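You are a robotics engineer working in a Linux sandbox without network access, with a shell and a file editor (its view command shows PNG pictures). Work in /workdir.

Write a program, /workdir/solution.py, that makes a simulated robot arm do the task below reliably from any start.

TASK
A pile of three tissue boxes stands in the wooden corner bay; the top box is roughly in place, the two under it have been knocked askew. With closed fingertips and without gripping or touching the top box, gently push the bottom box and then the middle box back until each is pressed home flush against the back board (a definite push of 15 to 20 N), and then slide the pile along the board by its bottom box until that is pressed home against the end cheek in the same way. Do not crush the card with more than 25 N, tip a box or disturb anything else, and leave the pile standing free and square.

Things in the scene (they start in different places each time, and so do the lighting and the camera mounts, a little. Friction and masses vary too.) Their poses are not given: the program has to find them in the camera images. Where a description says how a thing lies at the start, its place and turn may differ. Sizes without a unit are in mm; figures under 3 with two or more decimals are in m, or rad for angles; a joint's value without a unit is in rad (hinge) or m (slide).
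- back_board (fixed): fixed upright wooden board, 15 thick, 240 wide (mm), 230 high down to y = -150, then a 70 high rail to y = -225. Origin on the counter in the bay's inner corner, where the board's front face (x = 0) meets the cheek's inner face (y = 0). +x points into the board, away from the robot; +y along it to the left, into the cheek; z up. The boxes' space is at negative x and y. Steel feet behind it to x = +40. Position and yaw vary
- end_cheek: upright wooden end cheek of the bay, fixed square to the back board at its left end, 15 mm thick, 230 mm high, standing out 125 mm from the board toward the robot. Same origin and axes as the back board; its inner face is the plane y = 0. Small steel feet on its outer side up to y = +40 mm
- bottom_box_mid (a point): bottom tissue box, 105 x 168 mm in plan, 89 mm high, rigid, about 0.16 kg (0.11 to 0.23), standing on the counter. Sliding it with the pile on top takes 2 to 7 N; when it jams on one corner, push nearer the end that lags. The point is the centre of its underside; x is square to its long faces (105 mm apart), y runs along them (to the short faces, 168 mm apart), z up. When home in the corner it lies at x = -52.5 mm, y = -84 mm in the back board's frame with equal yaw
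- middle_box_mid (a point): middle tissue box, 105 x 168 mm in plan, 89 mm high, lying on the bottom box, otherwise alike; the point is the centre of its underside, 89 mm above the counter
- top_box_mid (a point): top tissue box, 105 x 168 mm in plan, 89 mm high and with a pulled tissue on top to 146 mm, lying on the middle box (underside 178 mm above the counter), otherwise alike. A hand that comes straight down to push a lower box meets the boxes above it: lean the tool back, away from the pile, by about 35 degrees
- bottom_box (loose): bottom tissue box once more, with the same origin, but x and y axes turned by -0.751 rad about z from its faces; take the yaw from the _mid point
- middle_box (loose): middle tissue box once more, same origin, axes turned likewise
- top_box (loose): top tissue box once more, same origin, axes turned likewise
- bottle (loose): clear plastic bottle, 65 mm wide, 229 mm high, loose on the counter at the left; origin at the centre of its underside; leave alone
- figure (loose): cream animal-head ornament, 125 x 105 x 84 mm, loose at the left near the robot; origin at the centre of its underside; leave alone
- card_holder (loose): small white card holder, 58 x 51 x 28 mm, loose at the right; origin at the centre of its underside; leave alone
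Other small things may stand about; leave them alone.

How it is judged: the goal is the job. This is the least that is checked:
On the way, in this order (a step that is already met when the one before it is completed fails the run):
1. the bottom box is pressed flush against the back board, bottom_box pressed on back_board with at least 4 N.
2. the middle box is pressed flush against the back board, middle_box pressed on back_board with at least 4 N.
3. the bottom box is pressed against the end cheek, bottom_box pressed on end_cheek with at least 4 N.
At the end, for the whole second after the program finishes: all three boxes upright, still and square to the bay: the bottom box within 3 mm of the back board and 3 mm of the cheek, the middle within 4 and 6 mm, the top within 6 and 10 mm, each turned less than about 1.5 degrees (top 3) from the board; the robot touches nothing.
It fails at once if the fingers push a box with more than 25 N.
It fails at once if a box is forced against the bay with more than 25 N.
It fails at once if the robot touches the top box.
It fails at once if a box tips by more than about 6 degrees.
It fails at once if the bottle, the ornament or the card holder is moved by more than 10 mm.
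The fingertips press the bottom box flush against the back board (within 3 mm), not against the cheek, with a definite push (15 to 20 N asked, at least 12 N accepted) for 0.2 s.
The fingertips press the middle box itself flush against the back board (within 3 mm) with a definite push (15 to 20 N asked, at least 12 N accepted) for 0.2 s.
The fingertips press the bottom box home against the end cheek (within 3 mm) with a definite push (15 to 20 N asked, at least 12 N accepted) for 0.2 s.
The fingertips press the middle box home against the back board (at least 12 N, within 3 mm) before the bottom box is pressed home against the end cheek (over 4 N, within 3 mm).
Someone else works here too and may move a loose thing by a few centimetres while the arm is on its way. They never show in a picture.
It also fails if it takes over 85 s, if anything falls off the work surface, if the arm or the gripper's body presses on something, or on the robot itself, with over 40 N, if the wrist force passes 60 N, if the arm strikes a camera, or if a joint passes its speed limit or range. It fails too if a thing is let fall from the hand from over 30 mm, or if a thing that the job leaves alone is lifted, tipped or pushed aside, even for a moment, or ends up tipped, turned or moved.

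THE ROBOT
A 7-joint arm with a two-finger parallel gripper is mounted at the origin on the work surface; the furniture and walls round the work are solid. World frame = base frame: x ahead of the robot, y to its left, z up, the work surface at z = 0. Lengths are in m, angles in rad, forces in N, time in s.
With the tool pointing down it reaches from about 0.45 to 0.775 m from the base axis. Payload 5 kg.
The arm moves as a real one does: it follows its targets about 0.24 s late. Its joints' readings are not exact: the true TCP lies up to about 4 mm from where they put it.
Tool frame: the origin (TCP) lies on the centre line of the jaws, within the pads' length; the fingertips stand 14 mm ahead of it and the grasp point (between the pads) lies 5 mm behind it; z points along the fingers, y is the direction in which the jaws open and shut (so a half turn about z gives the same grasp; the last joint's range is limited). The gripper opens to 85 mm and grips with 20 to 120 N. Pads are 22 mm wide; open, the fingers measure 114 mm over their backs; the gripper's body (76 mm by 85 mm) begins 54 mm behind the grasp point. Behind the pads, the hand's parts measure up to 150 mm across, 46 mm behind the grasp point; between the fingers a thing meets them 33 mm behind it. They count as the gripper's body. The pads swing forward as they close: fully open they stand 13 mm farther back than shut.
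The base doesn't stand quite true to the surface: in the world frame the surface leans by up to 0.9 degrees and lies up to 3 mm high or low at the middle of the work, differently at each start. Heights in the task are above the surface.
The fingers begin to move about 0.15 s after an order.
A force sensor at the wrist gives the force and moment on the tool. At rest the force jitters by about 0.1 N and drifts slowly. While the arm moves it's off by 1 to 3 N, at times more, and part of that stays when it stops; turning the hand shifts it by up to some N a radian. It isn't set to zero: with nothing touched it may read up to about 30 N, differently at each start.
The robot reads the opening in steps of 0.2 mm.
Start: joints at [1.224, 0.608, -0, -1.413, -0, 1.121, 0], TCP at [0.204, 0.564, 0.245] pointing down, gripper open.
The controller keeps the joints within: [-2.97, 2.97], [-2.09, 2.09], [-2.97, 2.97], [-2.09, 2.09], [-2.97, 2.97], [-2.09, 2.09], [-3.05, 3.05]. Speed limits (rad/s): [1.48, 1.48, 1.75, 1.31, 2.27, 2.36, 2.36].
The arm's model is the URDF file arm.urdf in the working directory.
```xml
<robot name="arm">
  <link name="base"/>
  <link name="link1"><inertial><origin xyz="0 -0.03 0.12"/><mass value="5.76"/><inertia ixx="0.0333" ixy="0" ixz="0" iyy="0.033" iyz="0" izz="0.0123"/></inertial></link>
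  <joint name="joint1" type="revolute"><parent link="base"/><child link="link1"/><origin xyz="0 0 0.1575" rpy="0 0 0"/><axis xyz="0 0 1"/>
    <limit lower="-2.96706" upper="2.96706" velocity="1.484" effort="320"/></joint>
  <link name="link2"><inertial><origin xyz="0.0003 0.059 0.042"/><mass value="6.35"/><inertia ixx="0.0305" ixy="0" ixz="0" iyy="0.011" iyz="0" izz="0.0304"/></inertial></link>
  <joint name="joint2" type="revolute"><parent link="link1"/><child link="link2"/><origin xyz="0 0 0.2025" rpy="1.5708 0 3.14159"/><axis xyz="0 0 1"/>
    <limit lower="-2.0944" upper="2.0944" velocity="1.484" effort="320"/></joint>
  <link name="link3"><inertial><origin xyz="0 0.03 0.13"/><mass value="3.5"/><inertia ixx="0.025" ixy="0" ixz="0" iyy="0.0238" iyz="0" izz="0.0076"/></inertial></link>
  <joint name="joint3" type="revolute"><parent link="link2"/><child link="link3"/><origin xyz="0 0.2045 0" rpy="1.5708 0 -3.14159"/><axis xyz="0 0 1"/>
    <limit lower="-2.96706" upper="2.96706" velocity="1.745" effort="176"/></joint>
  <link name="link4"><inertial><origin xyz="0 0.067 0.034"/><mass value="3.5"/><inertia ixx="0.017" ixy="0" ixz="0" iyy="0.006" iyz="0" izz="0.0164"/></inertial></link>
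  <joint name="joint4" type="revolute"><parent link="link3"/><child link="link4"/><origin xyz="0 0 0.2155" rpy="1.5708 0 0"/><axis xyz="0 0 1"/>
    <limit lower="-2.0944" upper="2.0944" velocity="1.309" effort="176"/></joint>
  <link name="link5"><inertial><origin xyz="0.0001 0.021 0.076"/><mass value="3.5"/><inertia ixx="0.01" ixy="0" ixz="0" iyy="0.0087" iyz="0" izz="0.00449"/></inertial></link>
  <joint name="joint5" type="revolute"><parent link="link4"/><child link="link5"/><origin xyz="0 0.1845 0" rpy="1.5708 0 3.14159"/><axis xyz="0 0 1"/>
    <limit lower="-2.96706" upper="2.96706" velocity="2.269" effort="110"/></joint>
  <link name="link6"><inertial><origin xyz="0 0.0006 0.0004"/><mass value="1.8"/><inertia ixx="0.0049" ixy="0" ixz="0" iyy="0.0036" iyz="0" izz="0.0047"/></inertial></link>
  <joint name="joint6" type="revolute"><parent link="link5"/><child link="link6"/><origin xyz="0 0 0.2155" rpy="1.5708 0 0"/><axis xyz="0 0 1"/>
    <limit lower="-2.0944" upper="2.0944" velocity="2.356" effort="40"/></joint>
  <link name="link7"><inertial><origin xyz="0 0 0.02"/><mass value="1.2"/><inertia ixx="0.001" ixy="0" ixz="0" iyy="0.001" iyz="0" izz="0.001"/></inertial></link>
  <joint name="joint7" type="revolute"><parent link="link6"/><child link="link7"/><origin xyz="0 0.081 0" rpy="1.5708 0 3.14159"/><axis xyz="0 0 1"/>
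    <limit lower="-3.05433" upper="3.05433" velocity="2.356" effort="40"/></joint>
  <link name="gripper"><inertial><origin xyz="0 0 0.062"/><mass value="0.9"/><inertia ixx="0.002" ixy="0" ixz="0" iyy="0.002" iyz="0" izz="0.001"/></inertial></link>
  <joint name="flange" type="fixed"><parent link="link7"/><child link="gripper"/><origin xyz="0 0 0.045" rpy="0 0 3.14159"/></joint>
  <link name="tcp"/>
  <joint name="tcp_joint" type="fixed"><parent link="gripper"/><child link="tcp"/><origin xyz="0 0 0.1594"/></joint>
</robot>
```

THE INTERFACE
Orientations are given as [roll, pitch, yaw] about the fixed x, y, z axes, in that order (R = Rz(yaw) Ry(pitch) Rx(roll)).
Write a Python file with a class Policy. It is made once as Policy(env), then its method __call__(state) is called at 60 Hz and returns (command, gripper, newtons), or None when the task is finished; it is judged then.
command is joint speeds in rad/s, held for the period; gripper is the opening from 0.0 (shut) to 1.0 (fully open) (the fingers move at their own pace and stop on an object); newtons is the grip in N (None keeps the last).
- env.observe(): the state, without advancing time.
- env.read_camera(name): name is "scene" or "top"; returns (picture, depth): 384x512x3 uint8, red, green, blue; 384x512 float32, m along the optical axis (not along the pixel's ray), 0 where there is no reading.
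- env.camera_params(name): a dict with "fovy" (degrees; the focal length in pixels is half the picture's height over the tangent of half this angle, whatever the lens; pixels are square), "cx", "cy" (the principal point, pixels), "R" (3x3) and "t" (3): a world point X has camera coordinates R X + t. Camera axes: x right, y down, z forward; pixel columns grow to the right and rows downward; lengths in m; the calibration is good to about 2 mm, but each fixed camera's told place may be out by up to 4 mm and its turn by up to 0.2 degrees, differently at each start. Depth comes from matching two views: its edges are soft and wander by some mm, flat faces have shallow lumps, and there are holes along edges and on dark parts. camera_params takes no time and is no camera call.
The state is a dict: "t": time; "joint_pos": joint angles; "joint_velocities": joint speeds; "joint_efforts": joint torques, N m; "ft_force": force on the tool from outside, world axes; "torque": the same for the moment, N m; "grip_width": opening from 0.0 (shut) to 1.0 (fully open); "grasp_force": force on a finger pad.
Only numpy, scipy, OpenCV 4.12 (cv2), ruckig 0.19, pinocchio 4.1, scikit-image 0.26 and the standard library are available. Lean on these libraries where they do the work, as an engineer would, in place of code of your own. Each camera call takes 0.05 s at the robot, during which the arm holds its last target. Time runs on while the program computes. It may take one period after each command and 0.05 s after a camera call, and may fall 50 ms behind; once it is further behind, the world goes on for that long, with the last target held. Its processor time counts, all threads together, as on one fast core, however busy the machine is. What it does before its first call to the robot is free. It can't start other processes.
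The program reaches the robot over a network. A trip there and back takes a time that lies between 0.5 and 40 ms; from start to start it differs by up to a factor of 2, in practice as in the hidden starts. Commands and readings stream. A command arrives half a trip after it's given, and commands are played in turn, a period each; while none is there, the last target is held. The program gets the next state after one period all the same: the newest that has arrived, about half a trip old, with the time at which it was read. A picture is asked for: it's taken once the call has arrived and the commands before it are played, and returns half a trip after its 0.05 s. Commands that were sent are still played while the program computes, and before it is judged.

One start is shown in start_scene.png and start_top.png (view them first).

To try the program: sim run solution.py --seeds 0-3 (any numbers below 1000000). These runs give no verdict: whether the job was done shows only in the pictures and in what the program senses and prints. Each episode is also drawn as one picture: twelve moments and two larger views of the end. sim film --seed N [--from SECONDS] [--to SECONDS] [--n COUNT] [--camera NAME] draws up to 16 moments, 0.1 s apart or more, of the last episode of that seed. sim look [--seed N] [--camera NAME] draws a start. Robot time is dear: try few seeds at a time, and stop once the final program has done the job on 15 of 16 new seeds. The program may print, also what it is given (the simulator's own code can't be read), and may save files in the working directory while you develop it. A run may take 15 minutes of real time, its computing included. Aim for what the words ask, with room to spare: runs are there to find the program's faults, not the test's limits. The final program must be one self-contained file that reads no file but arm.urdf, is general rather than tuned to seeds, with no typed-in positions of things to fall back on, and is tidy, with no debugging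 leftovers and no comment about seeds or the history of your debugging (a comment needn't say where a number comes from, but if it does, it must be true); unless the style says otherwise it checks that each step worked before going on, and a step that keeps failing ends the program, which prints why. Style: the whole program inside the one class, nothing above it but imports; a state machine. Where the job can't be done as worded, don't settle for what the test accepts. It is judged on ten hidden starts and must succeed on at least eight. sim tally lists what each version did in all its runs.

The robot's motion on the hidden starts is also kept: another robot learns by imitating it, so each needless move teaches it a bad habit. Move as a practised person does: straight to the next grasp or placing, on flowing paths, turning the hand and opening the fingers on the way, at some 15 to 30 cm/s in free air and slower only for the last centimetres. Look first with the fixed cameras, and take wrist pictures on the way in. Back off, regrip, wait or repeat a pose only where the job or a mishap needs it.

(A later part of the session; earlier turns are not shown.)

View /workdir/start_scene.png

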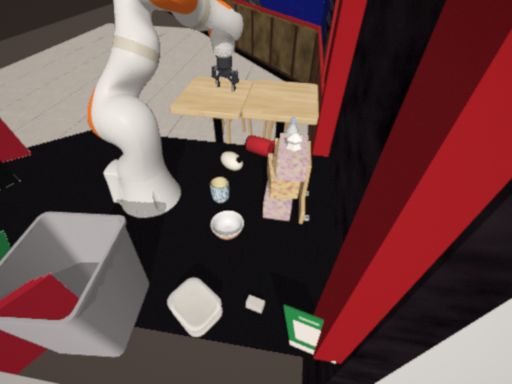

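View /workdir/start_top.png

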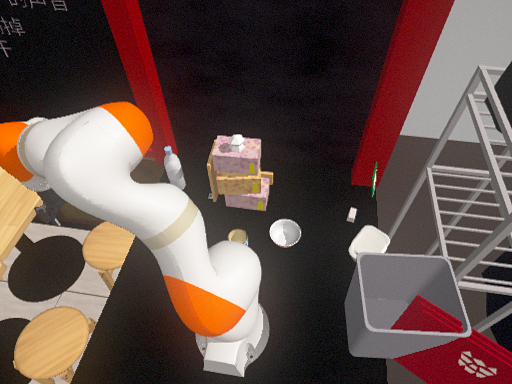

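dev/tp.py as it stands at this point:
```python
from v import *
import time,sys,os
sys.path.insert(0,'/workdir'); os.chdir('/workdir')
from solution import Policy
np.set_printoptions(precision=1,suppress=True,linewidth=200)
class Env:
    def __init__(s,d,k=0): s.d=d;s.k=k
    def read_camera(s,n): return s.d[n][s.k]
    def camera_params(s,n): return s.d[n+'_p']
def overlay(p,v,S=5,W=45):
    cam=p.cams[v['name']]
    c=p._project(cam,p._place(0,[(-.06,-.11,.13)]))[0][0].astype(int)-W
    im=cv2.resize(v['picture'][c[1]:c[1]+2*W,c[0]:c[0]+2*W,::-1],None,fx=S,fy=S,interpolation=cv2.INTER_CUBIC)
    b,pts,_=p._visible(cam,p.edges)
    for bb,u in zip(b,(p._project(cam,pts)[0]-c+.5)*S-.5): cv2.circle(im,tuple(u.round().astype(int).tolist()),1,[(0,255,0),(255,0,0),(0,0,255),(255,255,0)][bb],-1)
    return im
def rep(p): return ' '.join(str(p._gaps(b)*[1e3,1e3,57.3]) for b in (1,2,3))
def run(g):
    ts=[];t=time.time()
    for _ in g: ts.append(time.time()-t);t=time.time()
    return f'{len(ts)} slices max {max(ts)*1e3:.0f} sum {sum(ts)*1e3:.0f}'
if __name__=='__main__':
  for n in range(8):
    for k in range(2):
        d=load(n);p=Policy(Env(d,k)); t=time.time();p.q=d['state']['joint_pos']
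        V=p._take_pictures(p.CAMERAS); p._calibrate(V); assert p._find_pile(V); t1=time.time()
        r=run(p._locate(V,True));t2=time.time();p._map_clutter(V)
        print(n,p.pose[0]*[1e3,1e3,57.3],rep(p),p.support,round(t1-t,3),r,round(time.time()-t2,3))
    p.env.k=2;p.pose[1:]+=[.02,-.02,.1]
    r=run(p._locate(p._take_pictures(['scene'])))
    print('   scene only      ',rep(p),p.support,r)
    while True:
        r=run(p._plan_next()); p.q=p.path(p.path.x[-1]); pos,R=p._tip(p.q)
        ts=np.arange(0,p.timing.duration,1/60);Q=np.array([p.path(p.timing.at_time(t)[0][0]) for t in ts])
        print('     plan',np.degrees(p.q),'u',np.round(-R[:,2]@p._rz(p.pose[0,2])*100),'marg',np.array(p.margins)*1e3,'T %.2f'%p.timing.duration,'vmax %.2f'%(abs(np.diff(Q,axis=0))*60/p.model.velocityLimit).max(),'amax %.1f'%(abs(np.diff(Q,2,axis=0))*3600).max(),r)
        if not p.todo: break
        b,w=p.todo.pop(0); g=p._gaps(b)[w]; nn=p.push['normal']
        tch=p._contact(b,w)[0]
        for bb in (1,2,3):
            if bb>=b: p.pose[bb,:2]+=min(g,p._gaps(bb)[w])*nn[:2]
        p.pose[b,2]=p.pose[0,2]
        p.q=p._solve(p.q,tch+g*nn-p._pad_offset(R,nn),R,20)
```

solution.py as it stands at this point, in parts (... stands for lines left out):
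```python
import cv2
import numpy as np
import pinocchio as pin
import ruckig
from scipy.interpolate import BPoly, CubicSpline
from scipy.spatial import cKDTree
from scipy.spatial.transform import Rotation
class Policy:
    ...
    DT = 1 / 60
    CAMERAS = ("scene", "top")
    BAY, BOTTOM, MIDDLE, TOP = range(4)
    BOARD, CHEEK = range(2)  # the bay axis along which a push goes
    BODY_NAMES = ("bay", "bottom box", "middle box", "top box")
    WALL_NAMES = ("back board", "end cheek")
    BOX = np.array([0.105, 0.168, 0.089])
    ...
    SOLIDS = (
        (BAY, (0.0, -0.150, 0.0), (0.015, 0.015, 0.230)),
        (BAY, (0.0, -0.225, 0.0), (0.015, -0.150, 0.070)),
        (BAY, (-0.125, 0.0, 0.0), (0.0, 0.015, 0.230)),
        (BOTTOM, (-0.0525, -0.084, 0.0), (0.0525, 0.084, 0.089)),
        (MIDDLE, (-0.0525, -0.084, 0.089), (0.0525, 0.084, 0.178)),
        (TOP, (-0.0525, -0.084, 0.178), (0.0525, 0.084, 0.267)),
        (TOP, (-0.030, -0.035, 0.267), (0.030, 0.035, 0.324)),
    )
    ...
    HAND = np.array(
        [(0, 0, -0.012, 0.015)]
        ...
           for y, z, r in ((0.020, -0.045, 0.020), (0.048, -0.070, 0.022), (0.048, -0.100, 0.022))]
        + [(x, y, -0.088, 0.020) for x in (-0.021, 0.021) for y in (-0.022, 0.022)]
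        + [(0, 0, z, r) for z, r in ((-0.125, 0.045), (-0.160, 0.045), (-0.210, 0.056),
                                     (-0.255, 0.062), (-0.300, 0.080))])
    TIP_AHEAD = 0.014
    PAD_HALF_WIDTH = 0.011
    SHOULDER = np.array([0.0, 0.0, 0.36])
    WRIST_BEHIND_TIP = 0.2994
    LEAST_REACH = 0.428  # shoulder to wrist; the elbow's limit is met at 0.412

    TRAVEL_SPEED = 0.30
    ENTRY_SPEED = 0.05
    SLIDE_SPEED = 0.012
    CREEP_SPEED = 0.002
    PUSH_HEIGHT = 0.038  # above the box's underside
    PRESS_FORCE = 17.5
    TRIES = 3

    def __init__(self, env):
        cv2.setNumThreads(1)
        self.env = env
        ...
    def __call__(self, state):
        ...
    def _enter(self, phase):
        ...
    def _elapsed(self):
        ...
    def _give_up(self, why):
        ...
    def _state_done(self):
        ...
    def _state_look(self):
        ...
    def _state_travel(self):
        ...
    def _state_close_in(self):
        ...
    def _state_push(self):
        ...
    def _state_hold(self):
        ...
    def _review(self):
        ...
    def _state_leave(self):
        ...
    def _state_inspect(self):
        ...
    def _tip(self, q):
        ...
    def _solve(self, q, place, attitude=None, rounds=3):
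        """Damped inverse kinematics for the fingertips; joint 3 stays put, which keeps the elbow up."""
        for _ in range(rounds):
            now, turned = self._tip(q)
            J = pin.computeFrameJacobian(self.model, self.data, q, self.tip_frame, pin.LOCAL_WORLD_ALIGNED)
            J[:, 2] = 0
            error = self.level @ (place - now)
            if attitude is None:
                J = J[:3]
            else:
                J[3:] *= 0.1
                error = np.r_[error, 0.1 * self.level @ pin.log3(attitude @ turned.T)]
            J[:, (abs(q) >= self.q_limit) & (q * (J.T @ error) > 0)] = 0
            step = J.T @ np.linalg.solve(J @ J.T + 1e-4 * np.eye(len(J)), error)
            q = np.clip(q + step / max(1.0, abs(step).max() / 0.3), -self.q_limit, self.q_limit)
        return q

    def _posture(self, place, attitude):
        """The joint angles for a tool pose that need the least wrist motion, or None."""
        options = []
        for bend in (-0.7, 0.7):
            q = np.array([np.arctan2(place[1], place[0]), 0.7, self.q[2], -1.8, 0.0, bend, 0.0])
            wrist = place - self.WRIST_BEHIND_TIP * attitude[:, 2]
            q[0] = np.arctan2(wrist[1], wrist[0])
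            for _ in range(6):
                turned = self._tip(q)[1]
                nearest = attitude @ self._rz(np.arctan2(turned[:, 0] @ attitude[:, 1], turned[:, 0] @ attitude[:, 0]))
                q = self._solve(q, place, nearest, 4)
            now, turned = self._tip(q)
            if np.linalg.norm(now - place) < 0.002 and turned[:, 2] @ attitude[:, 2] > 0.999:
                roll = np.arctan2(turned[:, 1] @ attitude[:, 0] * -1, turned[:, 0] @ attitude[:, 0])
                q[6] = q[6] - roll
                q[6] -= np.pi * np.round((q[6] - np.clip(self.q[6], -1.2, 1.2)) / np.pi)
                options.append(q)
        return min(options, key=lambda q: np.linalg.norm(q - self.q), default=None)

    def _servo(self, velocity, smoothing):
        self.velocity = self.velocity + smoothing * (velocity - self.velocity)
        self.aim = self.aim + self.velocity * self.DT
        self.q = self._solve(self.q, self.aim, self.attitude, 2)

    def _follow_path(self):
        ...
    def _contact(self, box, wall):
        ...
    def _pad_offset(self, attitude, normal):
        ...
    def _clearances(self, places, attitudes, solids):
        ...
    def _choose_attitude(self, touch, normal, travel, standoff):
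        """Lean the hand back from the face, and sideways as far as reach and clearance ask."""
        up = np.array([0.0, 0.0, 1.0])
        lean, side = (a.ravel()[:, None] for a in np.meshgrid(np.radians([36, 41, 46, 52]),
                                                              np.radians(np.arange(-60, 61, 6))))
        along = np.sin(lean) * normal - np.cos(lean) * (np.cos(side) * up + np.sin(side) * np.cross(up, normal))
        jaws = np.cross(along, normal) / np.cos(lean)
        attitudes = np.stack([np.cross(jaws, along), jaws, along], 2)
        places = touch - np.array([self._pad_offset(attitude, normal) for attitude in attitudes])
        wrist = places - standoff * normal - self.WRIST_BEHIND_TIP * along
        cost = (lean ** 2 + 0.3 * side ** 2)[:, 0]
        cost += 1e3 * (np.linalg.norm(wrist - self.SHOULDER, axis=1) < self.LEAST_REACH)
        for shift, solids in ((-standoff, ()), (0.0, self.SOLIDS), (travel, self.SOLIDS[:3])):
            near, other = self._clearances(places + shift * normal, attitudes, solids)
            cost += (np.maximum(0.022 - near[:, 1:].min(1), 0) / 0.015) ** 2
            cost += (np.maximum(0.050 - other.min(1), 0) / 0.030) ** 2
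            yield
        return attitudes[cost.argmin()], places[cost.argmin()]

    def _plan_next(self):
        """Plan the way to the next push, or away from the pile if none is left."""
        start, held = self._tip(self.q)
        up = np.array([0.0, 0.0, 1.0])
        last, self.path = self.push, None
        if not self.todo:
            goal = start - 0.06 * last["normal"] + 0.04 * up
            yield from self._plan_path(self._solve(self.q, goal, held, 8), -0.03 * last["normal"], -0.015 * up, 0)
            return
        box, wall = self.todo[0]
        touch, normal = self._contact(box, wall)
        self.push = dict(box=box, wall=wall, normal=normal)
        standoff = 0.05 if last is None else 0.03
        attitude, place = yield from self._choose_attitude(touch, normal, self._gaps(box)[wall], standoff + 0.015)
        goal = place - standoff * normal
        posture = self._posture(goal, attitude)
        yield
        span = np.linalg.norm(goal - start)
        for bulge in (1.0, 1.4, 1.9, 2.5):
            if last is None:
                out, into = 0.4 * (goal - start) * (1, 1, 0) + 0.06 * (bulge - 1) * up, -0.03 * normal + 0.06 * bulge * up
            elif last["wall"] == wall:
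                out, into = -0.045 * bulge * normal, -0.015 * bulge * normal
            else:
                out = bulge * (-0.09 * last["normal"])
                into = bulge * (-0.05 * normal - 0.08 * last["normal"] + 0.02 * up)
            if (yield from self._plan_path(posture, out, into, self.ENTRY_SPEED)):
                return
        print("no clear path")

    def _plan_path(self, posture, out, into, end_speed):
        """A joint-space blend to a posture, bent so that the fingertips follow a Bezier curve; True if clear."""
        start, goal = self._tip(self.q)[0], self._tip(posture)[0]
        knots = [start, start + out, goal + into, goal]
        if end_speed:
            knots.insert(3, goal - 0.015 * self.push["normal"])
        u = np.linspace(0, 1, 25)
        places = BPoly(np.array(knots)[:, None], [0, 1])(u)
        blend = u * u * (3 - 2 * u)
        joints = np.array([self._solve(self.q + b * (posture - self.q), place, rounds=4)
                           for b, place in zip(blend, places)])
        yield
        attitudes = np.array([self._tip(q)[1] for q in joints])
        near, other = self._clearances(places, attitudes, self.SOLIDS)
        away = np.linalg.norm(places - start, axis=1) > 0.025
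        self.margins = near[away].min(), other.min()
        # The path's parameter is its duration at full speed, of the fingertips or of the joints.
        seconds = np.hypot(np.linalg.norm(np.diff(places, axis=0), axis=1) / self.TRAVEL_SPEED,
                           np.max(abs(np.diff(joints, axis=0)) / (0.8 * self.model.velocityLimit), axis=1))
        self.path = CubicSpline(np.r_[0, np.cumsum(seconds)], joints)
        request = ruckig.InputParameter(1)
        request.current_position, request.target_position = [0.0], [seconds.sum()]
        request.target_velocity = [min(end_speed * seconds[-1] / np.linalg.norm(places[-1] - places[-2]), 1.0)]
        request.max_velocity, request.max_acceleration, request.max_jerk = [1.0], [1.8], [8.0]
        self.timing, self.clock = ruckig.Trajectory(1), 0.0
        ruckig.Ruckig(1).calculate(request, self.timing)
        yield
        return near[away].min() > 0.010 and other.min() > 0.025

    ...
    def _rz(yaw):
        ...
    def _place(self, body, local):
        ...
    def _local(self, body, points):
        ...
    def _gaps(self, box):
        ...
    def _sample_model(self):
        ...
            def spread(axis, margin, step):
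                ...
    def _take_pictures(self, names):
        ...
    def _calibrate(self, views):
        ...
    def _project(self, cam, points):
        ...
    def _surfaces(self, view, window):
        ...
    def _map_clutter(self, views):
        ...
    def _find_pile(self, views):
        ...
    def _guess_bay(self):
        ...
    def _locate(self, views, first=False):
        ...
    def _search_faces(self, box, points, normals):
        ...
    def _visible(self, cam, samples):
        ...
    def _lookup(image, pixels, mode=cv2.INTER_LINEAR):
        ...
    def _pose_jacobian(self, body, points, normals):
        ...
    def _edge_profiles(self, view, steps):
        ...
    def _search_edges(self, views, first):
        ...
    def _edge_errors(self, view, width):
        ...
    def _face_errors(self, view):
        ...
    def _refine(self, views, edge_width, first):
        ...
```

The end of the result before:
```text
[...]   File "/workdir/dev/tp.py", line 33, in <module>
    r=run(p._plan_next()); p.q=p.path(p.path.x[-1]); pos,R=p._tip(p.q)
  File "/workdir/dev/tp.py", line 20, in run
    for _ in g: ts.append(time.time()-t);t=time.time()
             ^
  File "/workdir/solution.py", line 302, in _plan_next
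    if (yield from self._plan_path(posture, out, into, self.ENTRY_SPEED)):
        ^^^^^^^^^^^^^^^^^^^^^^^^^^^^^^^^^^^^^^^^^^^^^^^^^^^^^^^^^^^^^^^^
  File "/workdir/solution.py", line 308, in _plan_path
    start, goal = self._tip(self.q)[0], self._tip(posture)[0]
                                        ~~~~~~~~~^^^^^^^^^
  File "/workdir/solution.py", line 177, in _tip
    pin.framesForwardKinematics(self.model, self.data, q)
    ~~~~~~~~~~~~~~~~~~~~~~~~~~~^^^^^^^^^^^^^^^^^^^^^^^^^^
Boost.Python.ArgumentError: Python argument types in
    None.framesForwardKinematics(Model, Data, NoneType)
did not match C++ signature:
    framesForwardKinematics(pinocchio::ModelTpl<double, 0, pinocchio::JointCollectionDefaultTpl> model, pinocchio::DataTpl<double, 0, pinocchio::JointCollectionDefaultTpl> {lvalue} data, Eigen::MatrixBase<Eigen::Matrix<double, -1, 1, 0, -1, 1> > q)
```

```bash
cd /workdir; python3 - <<'E'
import re
s=open('solution.py').read()
a=s.index('    def _posture(');b=s.index('    def _servo(')
s=s[:a]+'''    def _posture(self, place, attitude):
        """Joint angles for a tool pose: elbow up, wrist bent as at the start, hand turned the short way."""
        wrist = self.level @ (place - self.WRIST_BEHIND_TIP * attitude[:, 2]) + self.level_origin - self.SHOULDER
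        upper, fore = self.ARM_LENGTHS
        bend = np.arccos(np.clip((wrist @ wrist - upper ** 2 - fore ** 2) / (2 * upper * fore), -1, 1))
        q = np.zeros(7)
        q[0], q[3] = np.arctan2(wrist[1], wrist[0]), -bend
        q[1] = np.arctan2(np.hypot(*wrist[:2]), wrist[2]) - np.arctan2(fore * np.sin(bend), upper + fore * np.cos(bend))
        # The tool's frame is a half turn about z from the last joint's.
        turn = Rotation.from_matrix(self._rz(np.pi) @ self._tip(q)[1].T @ attitude)
        q[4:] = turn.as_euler("ZYZ")
        rolls = q[6] + np.pi * np.arange(-2, 3)
        rolls = rolls[abs(rolls) < self.q_limit[6] - 0.3]
        spin = (q[0] - q[4] - rolls) - (self.q[0] - self.q[4] - self.q[6])
        q[6] = rolls[np.argmin(2 * abs(spin) + abs(rolls - self.q[6]))]
        return q

'''+s[b:]
s=s.replace("    WRIST_BEHIND_TIP =","    ARM_LENGTHS = (0.42, 0.40)\n    WRIST_BEHIND_TIP =")
s=s.replace("        posture = self._posture(goal, attitude)\n","        posture = self._posture(goal, attitude)\n        assert np.linalg.norm(self._tip(posture)[0]-goal)<1e-3\n")
s=s.replace("self.margins = near[away].min(), other.min()","self.margins = near[away].min(), other.min();self.dbg=np.unravel_index(near[away].argmin(),near[away].shape),np.unravel_index(other.argmin(),other.shape),self.clutter.data[self.clutter.query(places[other.argmin()//other.shape[1]]+attitudes[other.argmin()//other.shape[1]]@self.HAND[other.argmin()%other.shape[1],:3])[1]]*1e3")
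open('solution.py','w').write(s)
E
cd dev; sed -i "s/\.max(),r)$/.max(),np.array(p.dbg[:2]).ravel(),p.dbg[2],r[:9])/; s/for k in range(2)/for k in range(1)/" tp.py; OMP_NUM_THREADS=1 python3 tp.py
```

```text
0 [691.6 124.  -14.4] [30.3 44.5  5.4] [29.8 11.4 -9.6] [1.1 6.3 0.4] [139 111  99 176] 1.249 25 slices max 188 sum 465 0.295
   scene only       [29.8 44.4  5.3] [31.8 10.4 -8.5] [1.2 6.1 0.3] [77 44 33 75] 11 slices max 24 sum 106
     plan [  36.7   53.9    0.  -113.3  -77.    54.3  107.7] u [-59.  54.  60.] marg [21.2 60. ] T 3.04 vmax 0.54 amax 2.9 [23  2  0 15] [676.7 467.  442.8] 6 slices 
     plan [  30.4   40.     0.  -114.2  -74.1   50.8   95.4] u [-59.  48.  65.] marg [26.2 60. ] T 1.16 vmax 0.34 amax 2.9 [ 0  0  0 15] [437.1 343.   77.7] 6 slices 
     plan [-29.7  52.8   0.  -99.1  65.8  44.5  13.5] u [-25. -59.  77.] marg [21.1 40.3] T 2.72 vmax 0.69 amax 3.4 [10 15 13  0] [401.2 -92.   43.5] 12 slices
     plan [ -28.2   47.8    0.  -100.8   63.7   45.3   18.3] u [-25. -59.  77.] marg [26.4 60. ] T 1.05 vmax 0.18 amax 2.0 [ 0  0  0 15] [ 420.9 -158.5   40.2] 2 slices 
1 [653.3 263.4   2.7] [38.5 56.2 -1.7] [30.2 20.3  1. ] [ 0.7  1.6 -0.1] [167 130 135 160] 0.024 25 slices max 18 sum 131 0.177
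   scene only       [38.4 56.8 -1.6] [30.3 19.7  1.4] [ 0.4  2.  -0.4] [88 54 60 77] 11 slices max 43 sum 116
no clear path
     plan [  46.7   58.8    0.  -115.2  -84.4   61.5  105.9] u [-59.  65.  48.] marg [ 6.7 23.2] T 2.99 vmax 0.50 amax 2.4 [23  2 24 13] [320.8 277.1  66.4] 12 slices
     plan [  40.7   40.    -0.  -114.5  -79.5   48.    94.3] u [-59.  48.  65.] marg [18.8 27. ] T 1.22 vmax 0.41 amax 2.9 [ 0  2  1 15] [335.3 302.3  72.6] 6 slices 
     plan [-18.7  56.2  -0.  -90.   56.7  49.8  18.8] u [-25. -59.  77.] marg [17.4 60. ] T 2.71 vmax 0.66 amax 2.9 [10 15  0 15] [335.3 302.3  72.6] 12 slices
     plan [-16.1  51.   -0.  -92.8  56.4  49.9  22.5] u [-25. -59.  77.] marg [26.4 60. ] T 1.04 vmax 0.15 amax 1.7 [ 0  0  0 15] [762.7 -50.7 264.4] 2 slices 
2 [692.4 140.2 -13. ] [33.4 49.7 -9.5] [34.3 15.1 -6.5] [1.1 2.8 0.6] [178 121 137 191] 0.021 25 slices max 18 sum 128 0.137
   scene only       [33.  49.8 -9.7] [35.9 13.8 -5.5] [1.4 3.7 0.5] [96 49 45 81] 11 slices max 15 sum 73
     plan [  36.5   55.8   -0.  -115.2  -79.6   57.8  108.1] u [-59.  60.  54.] marg [13.9 60. ] T 3.09 vmax 0.54 amax 2.8 [23  2  0 15] [681.6 490.6 444.7] 6 slices 
     plan [  30.8   39.6    0.  -114.8  -75.4   50.1   96.1] u [-59.  48.  65.] marg [25.6 60. ] T 1.19 vmax 0.37 amax 3.0 [ 0  2  0 15] [445.3 345.3  78. ] 6 slices 
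     plan [-28.9  53.2  -0.  -98.1  65.3  45.3  13.6] u [-25. -59.  77.] marg [23.2 36.4] T 2.72 vmax 0.69 amax 3.2 [10 15 14  0] [ 423.1 -113.4   44.7] 12 slices
     plan [ -26.9   48.1   -0.  -100.1   63.8   45.8   18.2] u [-25. -59.  77.] marg [26.4 60. ] T 1.05 vmax 0.18 amax 2.0 [ 0  0  0 15] [ 415.9 -145.2   47.1] 2 slices 
3 [632.7 155.3  -4.3] [41.5 56.  -6.8] [27.  19.3  1.6] [1.5 2.7 0.7] [173 139 135 161] 0.024 25 slices max 20 sum 139 0.053
   scene only       [40.4 56.1 -7.2] [27.4 19.2  2.4] [1.7 3.4 1.2] [87 54 58 60] 11 slices max 19 sum 79
no clear path
     plan [  37.8   54.8    0.  -118.3  -72.7   57.1  -38.6] u [-39.  72.  57.] marg [24.3 14.2] T 3.13 vmax 0.41 amax 9.2 [23  0 22  2] [324.5  39.2  78.9] 12 slices
     plan [  42.3   50.1   -0.  -114.3  -77.4   69.   -87. ] u [-59.  70.  40.] marg [13. 60.] T 1.27 vmax 0.44 amax 3.8 [ 0  5  0 15] [317.8 277.1  79.2] 6 slices 
no clear path
     plan [-30.7  53.6   0.  -96.7  58.1  49.5  10.5] u [-25. -59.  77.] marg [-55.7  24.3] T 2.85 vmax 0.69 amax 4.1 [10 15 14  0] [ 413.4 -113.9   47.3] 12 slices
     plan [-28.2  48.1   0.  -99.9  57.9  49.7  14.1] u [-25. -59.  77.] marg [26.3 60. ] T 1.05 vmax 0.18 amax 1.9 [ 0  0  0 15] [ 418.2 -136.6   45.3] 2 slices 
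4 [665.8 222.8 -12.9] [34.  56.5 -7. ] [25.2 15.  -1. ] [1.3 1.4 0.2] [184 153 124 180] 0.025 25 slices max 31 sum 189 0.07
   scene only       [33.9 56.3 -7. ] [26.7 15.1 -0.1] [1.4 1.5 0.5] [106  61  41  72] 11 slices max 23 sum 103
     plan [  45.7   54.6   -0.  -112.4  -69.3   56.5  107.1] u [-59.  54.  60.] marg [21.2 52.8] T 2.85 vmax 0.56 amax 2.9 [23  2 24 15] [285.3 321.9  82.1] 6 slices 
     plan [  37.5   35.9    0.  -114.7  -69.6   40.5  103.9] u [-59.  25.  77.] marg [26.2 60. ] T 1.24 vmax 0.40 amax 3.1 [ 0  0  0 15] [426.6 358.1  84.9] 6 slices 
     plan [ -21.7   49.5    0.  -108.2   75.9   39.3    7.3] u [-25. -59.  77.] marg [21.  49.2] T 2.58 vmax 0.69 amax 3.8 [11  3 19  5] [408.5 -95.6  42.5] 10 slices
     plan [ -18.5   44.1    0.  -109.8   73.9   39.    13.6] u [-25. -59.  77.] marg [26.3 60. ] T 1.06 vmax 0.22 amax 2.4 [ 0  0  0 15] [394.2 -89.3  49.3] 2 slices 
5 [657.2 181.3  -9.5] [41.7 56.7 -9.7] [38.1 10.  -4.8] [1.4 0.3 0.4] [165 154 138 173] 0.029 25 slices max 24 sum 172 0.071
   scene only       [40.9 57.  -9.8] [38.7 10.2 -4.3] [ 1.7 -0.   0.5] [93 78 65 67] 11 slices max 21 sum 95
no clear path
     plan [  44.2   58.4    0.  -116.1  -75.4   62.2  107.3] u [-59.  65.  48.] marg [ 6.7 15.4] T 3.08 vmax 0.50 amax 2.4 [23  2 24 15] [290.1 267.6  82.4] 12 slices
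     plan [  38.3   41.9   -0.  -114.   -72.3   56.3   94.1] u [-59.  54.  60.] marg [18.2 40.3] T 1.20 vmax 0.37 amax 2.8 [ 0  2  2 15] [290.1 267.6  82.4] 6 slices 
no clear path
     plan [ -27.3   51.9    0.  -101.7   65.5   45.    10.7] u [-25. -59.  77.] marg [ 5.9 37.5] T 2.78 vmax 0.69 amax 4.0 [10 15 14  0] [402.1 -93.3  44.9] 12 slices
     plan [ -24.4   46.4    0.  -104.1   64.7   45.    15.4] u [-25. -59.  77.] marg [26.3 60. ] T 1.05 vmax 0.20 amax 2.1 [ 0  0  0 15] [ 422.2 -159.4   44.6] 2 slices 
6 [680.5 160.9  -7.7] [28.5 51.9 -3.4] [28.8 20.   7.4] [2.3 1.3 0.3] [187 144 139 187] 0.09 25 slices max 20 sum 136 0.057
   scene only       [28.8 52.1 -3. ] [29.1 19.5  7.7] [2.6 1.4 0. ] [104  53  55  79] 11 slices max 20 sum 86
no clear path
     plan [  38.4   59.1    0.  -113.5  -81.5   62.   104.3] u [-59.  65.  48.] marg [ 6.7 33.9] T 3.16 vmax 0.48 amax 2.4 [23  2 24 15] [285.4 233.2  71.2] 12 slices
     plan [  39.4   47.5    0.  -114.7  -87.2   61.1  102.3] u [-72.  52.  46.] marg [17.2 60. ] T 1.19 vmax 0.28 amax 2.2 [ 0  2  0 15] [446.8 357.4  88. ] 6 slices 
no clear path
     plan [-27.2  54.7   0.  -93.8  59.4  47.6  16.9] u [-25. -59.  77.] marg [-2.6 48.9] T 2.85 vmax 0.68 amax 3.1 [11 15 12  0] [405.5 -84.8  42.8] 12 slices
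     plan [-25.   49.6   0.  -96.1  58.5  48.   21. ] u [-25. -59.  77.] marg [26.4 60. ] T 1.04 vmax 0.16 amax 1.8 [ 0  0  0 15] [ 425.6 -141.6   39.1] 2 slices 
7 [628.1 257.3 -10.5] [38.9 45.6  7.6] [26.2 16.3 -3.7] [1.4 3.7 0.5] [128 128 124 184] 0.022 25 slices max 20 sum 141 0.062
   scene only       [40.  45.7  8. ] [26.3 15.8 -4.1] [1.2 4.  0.5] [81 46 53 81] 11 slices max 18 sum 81
     plan [  53.6   51.4   -0.  -114.   -66.4   53.2  112.3] u [-59.  48.  65.] marg [25.6 32. ] T 2.68 vmax 0.60 amax 3.0 [23  0 23 12] [278.  275.8  75.7] 6 slices 
     plan [  45.1   37.6   -0.  -115.2  -66.1   50.9  100.7] u [-59.  40.  70.] marg [26.5 60. ] T 1.15 vmax 0.34 amax 2.8 [ 0  0  0 15] [378.4 378.4  80.6] 6 slices 
     plan [ -19.1   48.     0.  -113.5   82.    39.6    0.2] u [-25. -59.  77.] marg [23.3 28.8] T 2.83 vmax 0.71 amax 4.4 [10 13 10  0] [329.5  60.4  70.7] 12 slices
     plan [ -17.1   42.2    0.  -115.    78.6   39.7    6.9] u [-25. -59.  77.] marg [26.3 60. ] T 1.07 vmax 0.24 amax 2.6 [ 0  0  0 15] [412.2 -98.3  44.5] 2 slices
```

```bash
cd /workdir; python3 - <<'E'
s=open('solution.py').read()
s=s.replace("""            J[:, 2] = 0
""","""            J *= self.JOINT_EASE
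""")
s=s.replace("step = J.T @ np.linalg","step = self.JOINT_EASE * (J.T @ np.linalg").replace("np.eye(len(J)), error)","np.eye(len(J)), error))")
s=s.replace("    ARM_LENGTHS =","    JOINT_EASE = np.array([1, 1, 0, 1, 2, 5, 2])  # how readily each joint is used\n    ARM_LENGTHS =")
s=s.replace("LEAST_REACH = 0.428","LEAST_REACH = 0.430").replace("PUSH_HEIGHT = 0.038","PUSH_HEIGHT = 0.042")
s=s.replace("[36, 41, 46, 52]","[31, 35, 40, 46, 52]").replace("np.arange(-60, 61, 6)","np.arange(-56, 57, 4)")
s=s.replace("cost = (lean ** 2 + 0.3 * side ** 2)[:, 0]","cost = (3 * (lean - np.radians(35)) ** 2 + 0.5 * side ** 2)[:, 0]")
s=s.replace("standoff + 0.015)","standoff)").replace("standoff = 0.05 if","standoff = 0.045 if")
s=s.replace("-0.03 * normal + 0.06 * bulge * up","-0.02 * normal + 0.06 * bulge * up")
s=s.replace("out = bulge * (-0.09 * last[\"normal\"])","out = bulge * (-0.07 * last[\"normal\"] + 0.02 * up)")
s=s.replace("-0.05 * normal - 0.08 * last[\"normal\"] + 0.02 * up","-0.04 * normal - 0.07 * last[\"normal\"] + 0.05 * up")
s=s.replace("        # The path's parameter","        print('         ',np.array(self.margins)*1e3,np.array(self.dbg[:2]).ravel(),np.degrees(joints[:,3].min()))\n        # The path's parameter")
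open('solution.py','w').write(s)
E
cd dev;  OMP_NUM_THREADS=1 python3 tp.py | grep -v "scene only"
```

```text
0 [691.6 124.  -14.4] [30.3 44.5  5.4] [29.8 11.4 -9.6] [1.1 6.3 0.4] [139 111  99 176] 0.184 25 slices max 29 sum 215 0.121
          [24.8 60. ] [23  2  0 15] -116.15845348798588
     plan [  36.6   53.5    0.  -116.2  -84.1   53.9  115. ] u [-64.  49.  59.] marg [24.8 60. ] T 3.07 vmax 0.57 amax 3.5 [23  2  0 15] [676.7 467.  442.8] 6 slices 
          [26.3 60. ] [ 0  0  0 15] -117.02527202938614
     plan [  31.2   39.9   -0.  -116.8  -80.5   51.1  101.9] u [-64.  45.  62.] marg [26.3 60. ] T 1.15 vmax 0.32 amax 3.0 [ 0  0  0 15] [437.1 343.   77.7] 6 slices 
          [-22.  60.] [ 9  2  0 15] -113.57329565537323
          [-20.2  60. ] [10  3  0 15] -114.0609508107457
          [-5.2 60. ] [10  3  0 15] -114.69333079199608
          [11. 60.] [11 13  0 15] -115.44298007649681
     plan [-31.   54.7   0.  -96.   63.2  49.9  16.3] u [-21. -64.  74.] marg [11. 60.] T 2.62 vmax 0.68 amax 3.7 [11 13  0 15] [437.1 343.   77.7] 12 slices
          [26.4 60. ] [ 0  0  0 15] -99.19094525331519
     plan [-29.5  49.7   0.  -97.9  61.8  50.7  20.4] u [-21. -64.  74.] marg [26.4 60. ] T 1.04 vmax 0.16 amax 1.5 [ 0  0  0 15] [ 420.9 -158.5   40.2] 2 slices 
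1 [653.3 263.4   2.7] [38.5 56.2 -1.7] [30.2 20.3  1. ] [ 0.7  1.6 -0.1] [167 130 135 160] 0.026 25 slices max 25 sum 171 0.067
          [25.7 38.7] [23  2 13  2] -116.54979596909183
     plan [  42.5   52.1   -0.  -116.5  -81.8   52.1  103.2] u [-52.  60.  62.] marg [25.7 38.7] T 2.87 vmax 0.55 amax 3.6 [23  2 13  2] [355.5 296.   67.6] 6 slices 
          [23.8 60. ] [ 0  0  0 15] -116.01162115780463
     plan [  42.5   41.6    0.  -115.8  -85.2   51.9   98.8] u [-64.  49.  59.] marg [23.8 60. ] T 1.16 vmax 0.28 amax 2.2 [ 0  0  0 15] [355.5 296.   67.6] 6 slices 
          [-28.7  60. ] [ 9 13  0 15] -112.50039877755216
          [-22.  60.] [10  2  0 15] -113.00162736010873
          [-9.3 60. ] [10 13  0 15] -113.68276540768811
          [ 2.2 60. ] [11 13  0 15] -114.49243929947541
no clear path
     plan [-19.7  58.2   0.  -86.5  55.   55.4  21.3] u [-21. -64.  74.] marg [ 2.2 60. ] T 2.63 vmax 0.66 amax 3.2 [11 13  0 15] [314.2 311.6  75.6] 12 slices
          [26.4 60. ] [ 0  0  0 15] -91.89961805945444
     plan [-17.2  53.1   0.  -89.5  55.2  55.4  24.4] u [-21. -64.  74.] marg [26.4 60. ] T 1.04 vmax 0.14 amax 1.2 [ 0  0  0 15] [ 769.  -122.7  236. ] 2 slices 
2 [692.4 140.2 -13. ] [33.4 49.7 -9.5] [34.3 15.1 -6.5] [1.1 2.8 0.6] [178 121 137 191] 0.023 25 slices max 20 sum 134 0.057
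          [23.4 60. ] [23  2  0 15] -116.42614400824266
     plan [  34.6   53.1    0.  -116.4  -80.4   54.3  108.6] u [-57.  57.  59.] marg [23.4 60. ] T 3.09 vmax 0.55 amax 3.6 [23  2  0 15] [681.6 490.6 444.7] 6 slices 
          [28.2 60. ] [ 0  0  0 15] -116.05285414129852
     plan [  32.7   41.3    0.  -115.9  -80.4   54.   100. ] u [-64.  49.  59.] marg [28.2 60. ] T 1.15 vmax 0.29 amax 2.6 [ 0  0  0 15] [466.3 335.1  75.9] 6 slices 
          [-22.  60.] [ 9  2  0 15] -112.45916800177636
          [-17.3  60. ] [10  2  0 15] -112.87039990855898
          [-3.6 59.6] [10  3 21  5] -113.46361347125634
          [ 8.9 58.2] [11 13 21  5] -114.16745487515757
no clear path
     plan [-30.2  55.1   0.  -95.   62.7  50.7  16.4] u [-21. -64.  74.] marg [ 8.9 58.2] T 2.62 vmax 0.68 amax 3.6 [11 13 21  5] [ 429.6 -136.6   39.3] 12 slices
          [26.4 60. ] [ 0  0  0 15] -98.54177990651038
     plan [-28.2  50.    0.  -97.2  61.9  51.2  20.4] u [-21. -64.  74.] marg [26.4 60. ] T 1.04 vmax 0.16 amax 1.5 [ 0  0  0 15] [ 415.9 -145.2   47.1] 2 slices 
3 [632.7 155.3  -4.3] [41.5 56.  -6.8] [27.  19.3  1.6] [1.5 2.7 0.7] [173 139 135 161] 0.022 25 slices max 19 sum 133 0.051
          [30.2 27.2] [23  0 22  8] -118.28140722680715
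     plan [  33.7   50.4   -0.  -118.3  -69.3   51.6  127.4] u [-32.  67.  67.] marg [30.2 27.2] T 3.13 vmax 0.60 amax 11.0 [23  0 22  8] [324.1  54.3  75.8] 6 slices 
          [10.5 60. ] [ 0  2  0 15] -117.04977811087849
     plan [  40.4   44.9   -0.  -117.   -77.4   62.5   94.6] u [-57.  65.  50.] marg [10.5 60. ] T 1.19 vmax 0.28 amax 3.2 [ 0  2  0 15] [319.9 267.3  74.9] 6 slices 
          [-51.5  54. ] [ 8 14 24  5] -113.77182438468888
          [-47.6  54. ] [ 9 14 23  5] -113.99252494786055
          [-42.4  53.7] [ 9 14 22  5] -114.4301314018196
          [-36.6  53. ] [10 15 22  5] -115.00505176717971
no clear path
     plan [-31.6  55.6   0.  -93.2  55.6  55.   13.6] u [-21. -64.  74.] marg [-36.6  53. ] T 2.69 vmax 0.67 amax 3.9 [10 15 22  5] [ 418.2 -136.6   45.3] 12 slices
          [26.4 60. ] [ 0  0  0 15] -99.50703135435322
     plan [-29.2  50.1   0.  -96.6  55.9  55.2  16.6] u [-21. -64.  74.] marg [26.4 60. ] T 1.04 vmax 0.15 amax 1.4 [ 0  0  0 15] [ 418.2 -136.6   45.3] 2 slices 
4 [665.8 222.8 -12.9] [34.  56.5 -7. ] [25.2 15.  -1. ] [1.3 1.4 0.2] [184 153 124 180] 0.022 25 slices max 20 sum 132 0.051
          [24.8 52.8] [23  2 24 15] -115.25015459077984
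     plan [  46.    54.1    0.  -115.3  -75.9   55.8  114. ] u [-64.  49.  59.] marg [24.8 52.8] T 2.88 vmax 0.58 amax 3.2 [23  2 24 15] [285.3 321.9  82.1] 6 slices 
          [26.3 60. ] [ 0  0  0 15] -116.05305372994437
     plan [  39.4   36.9    0.  -115.9  -75.5   43.4  109.9] u [-64.  26.  72.] marg [26.3 60. ] T 1.22 vmax 0.37 amax 2.8 [ 0  0  0 15] [296.4 315.1  76.6] 6 slices 
          [-21.8  60. ] [ 8  2  0 15] -113.50943798240941
          [-11.9  60. ] [10  2  0 15] -114.03643492907653
          [ 2.2 60. ] [10  2  0 15] -114.78800581661793
          [23.4 57.9] [11  2 20  5] -115.76463464555805
     plan [ -23.4   51.2    0.  -105.5   72.1   44.4   10.7] u [-21. -64.  74.] marg [23.4 57.9] T 2.70 vmax 0.68 amax 3.2 [11  2 20  5] [408.5 -95.6  42.5] 12 slices
          [26.4 60. ] [ 0  0  0 15] -107.57903009909694
     plan [ -20.3   45.8    0.  -107.4   71.1   44.3   16.1] u [-21. -64.  74.] marg [26.4 60. ] T 1.05 vmax 0.19 amax 1.8 [ 0  0  0 15] [ 419.5 -125.3   44.3] 2 slices 
5 [657.2 181.3  -9.5] [41.7 56.7 -9.7] [38.1 10.  -4.8] [1.4 0.3 0.4] [165 154 138 173] 0.021 25 slices max 20 sum 131 0.061
          [20.7 45.1] [23  2 12  2] -116.17755500145518
     plan [  40.8   53.7    0.  -116.2  -72.    56.9  103.2] u [-52.  64.  57.] marg [20.7 45.1] T 2.95 vmax 0.54 amax 3.7 [23  2 12  2] [292.  257.3  78.7] 6 slices 
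          [26.9 60. ] [ 0  0  0 15] -115.95094953119377
     plan [  39.6   42.7   -0.  -115.9  -77.4   58.1   98.6] u [-64.  53.  55.] marg [26.9 60. ] T 1.15 vmax 0.27 amax 2.3 [ 0  0  0 15] [410.6 340.7  73.6] 6 slices 
          [-27.3  52.4] [ 8 13 23  5] -112.92015674644097
          [-19.9  51.9] [10  3 22  5] -113.22116121741706
          [-9.7 51.2] [ 9 14 22  5] -113.72903137700067
          [-4.6 50.2] [10 15 21  5] -114.33101088502893
no clear path
     plan [-28.6  53.7  -0.  -98.6  62.7  50.3  13.7] u [-21. -64.  74.] marg [-4.6 50.2] T 2.67 vmax 0.68 amax 4.0 [10 15 21  5] [ 420.7 -115.    39.3] 12 slices
          [26.4 60. ] [ 0  0  0 15] -102.69893313233358
     plan [ -25.8   48.3   -0.  -101.2   62.5   50.4   17.8] u [-21. -64.  74.] marg [26.4 60. ] T 1.04 vmax 0.17 amax 1.7 [ 0  0  0 15] [ 422.2 -159.4   44.6] 2 slices 
6 [680.5 160.9  -7.7] [28.5 51.9 -3.4] [28.8 20.   7.4] [2.3 1.3 0.3] [187 144 139 187] 0.025 25 slices max 26 sum 168 0.064
          [18.5 58.1] [23  2 24 15] -115.48563525540797
     plan [  36.2   55.3   -0.  -115.5  -83.    57.   105.8] u [-57.  61.  55.] marg [18.5 58.1] T 3.07 vmax 0.54 amax 3.5 [23  2 24 15] [285.4 233.2  71.2] 6 slices 
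          [24.9 60. ] [ 0  0  0 15] -116.47197642357366
     plan [  38.5   45.1    0.  -116.3  -88.4   58.2  104.7] u [-72.  48.  50.] marg [24.9 60. ] T 1.18 vmax 0.25 amax 1.8 [ 0  0  0 15] [456.9 354.9  90.7] 6 slices 
          [-31.7  60. ] [ 9 13  0 15] -113.32628993234574
          [-22.8  60. ] [10 13  0 15] -113.82839442736761
          [-13.  60.] [11  3  0 15] -114.50652004412055
          [-3.5 60. ] [11 15  0 15] -115.31308668482916
no clear path
     plan [-28.4  56.6   0.  -90.5  57.4  53.1  19.5] u [-21. -64.  74.] marg [-3.5 60. ] T 2.71 vmax 0.67 amax 3.2 [11 15  0 15] [285.4 233.2  71.2] 12 slices
          [26.4 60. ] [ 0  0  0 15] -95.03208286646091
     plan [-26.3  51.6   0.  -93.   57.1  53.5  23. ] u [-21. -64.  74.] marg [26.4 60. ] T 1.04 vmax 0.15 amax 1.4 [ 0  0  0 15] [ 409.3 -167.2   42.4] 2 slices 
7 [628.1 257.3 -10.5] [38.9 45.6  7.6] [26.2 16.3 -3.7] [1.4 3.7 0.5] [128 128 124 184] 0.025 25 slices max 24 sum 168 0.072
          [30.  43.3] [23  0 21 11] -115.79995667817828
     plan [  51.8   48.9   -0.  -115.8  -67.9   49.7  113.8] u [-57.  43.  69.] marg [30.  43.3] T 2.68 vmax 0.61 amax 3.2 [23  0 21 11] [278.  275.8  75.7] 6 slices 
          [26.3 60. ] [ 0  0  0 15] -116.58608425459255
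     plan [  46.9   38.6   -0.  -116.5  -71.    53.2  105.3] u [-64.  41.  65.] marg [26.3 60. ] T 1.12 vmax 0.26 amax 2.4 [ 0  0  0 15] [409.4 370.4  87.8] 6 slices 
          [-22.  60.] [ 8  3  0 15] -114.09397964074905
          [-18.8  60. ] [10  2  0 15] -114.43752053047294
          [-1.9 60. ] [10  2  0 15] -114.89415017269194
          [13.2 60. ] [10 12  0 15] -115.43096307218767
     plan [ -20.8   49.6   -0.  -110.9   77.3   44.4    4.2] u [-21. -64.  74.] marg [13.2 60. ] T 2.72 vmax 0.70 amax 3.9 [10 12  0 15] [266.9 285.   79.9] 12 slices
          [26.4 60. ] [ 0  0  0 15] -112.81996648204293
     plan [ -19.    44.    -0.  -112.6   74.9   44.7   10. ] u [-21. -64.  74.] marg [26.4 60. ] T 1.05 vmax 0.21 amax 2.0 [ 0  0  0 15] [412.2 -98.3  44.5] 2 slices
```

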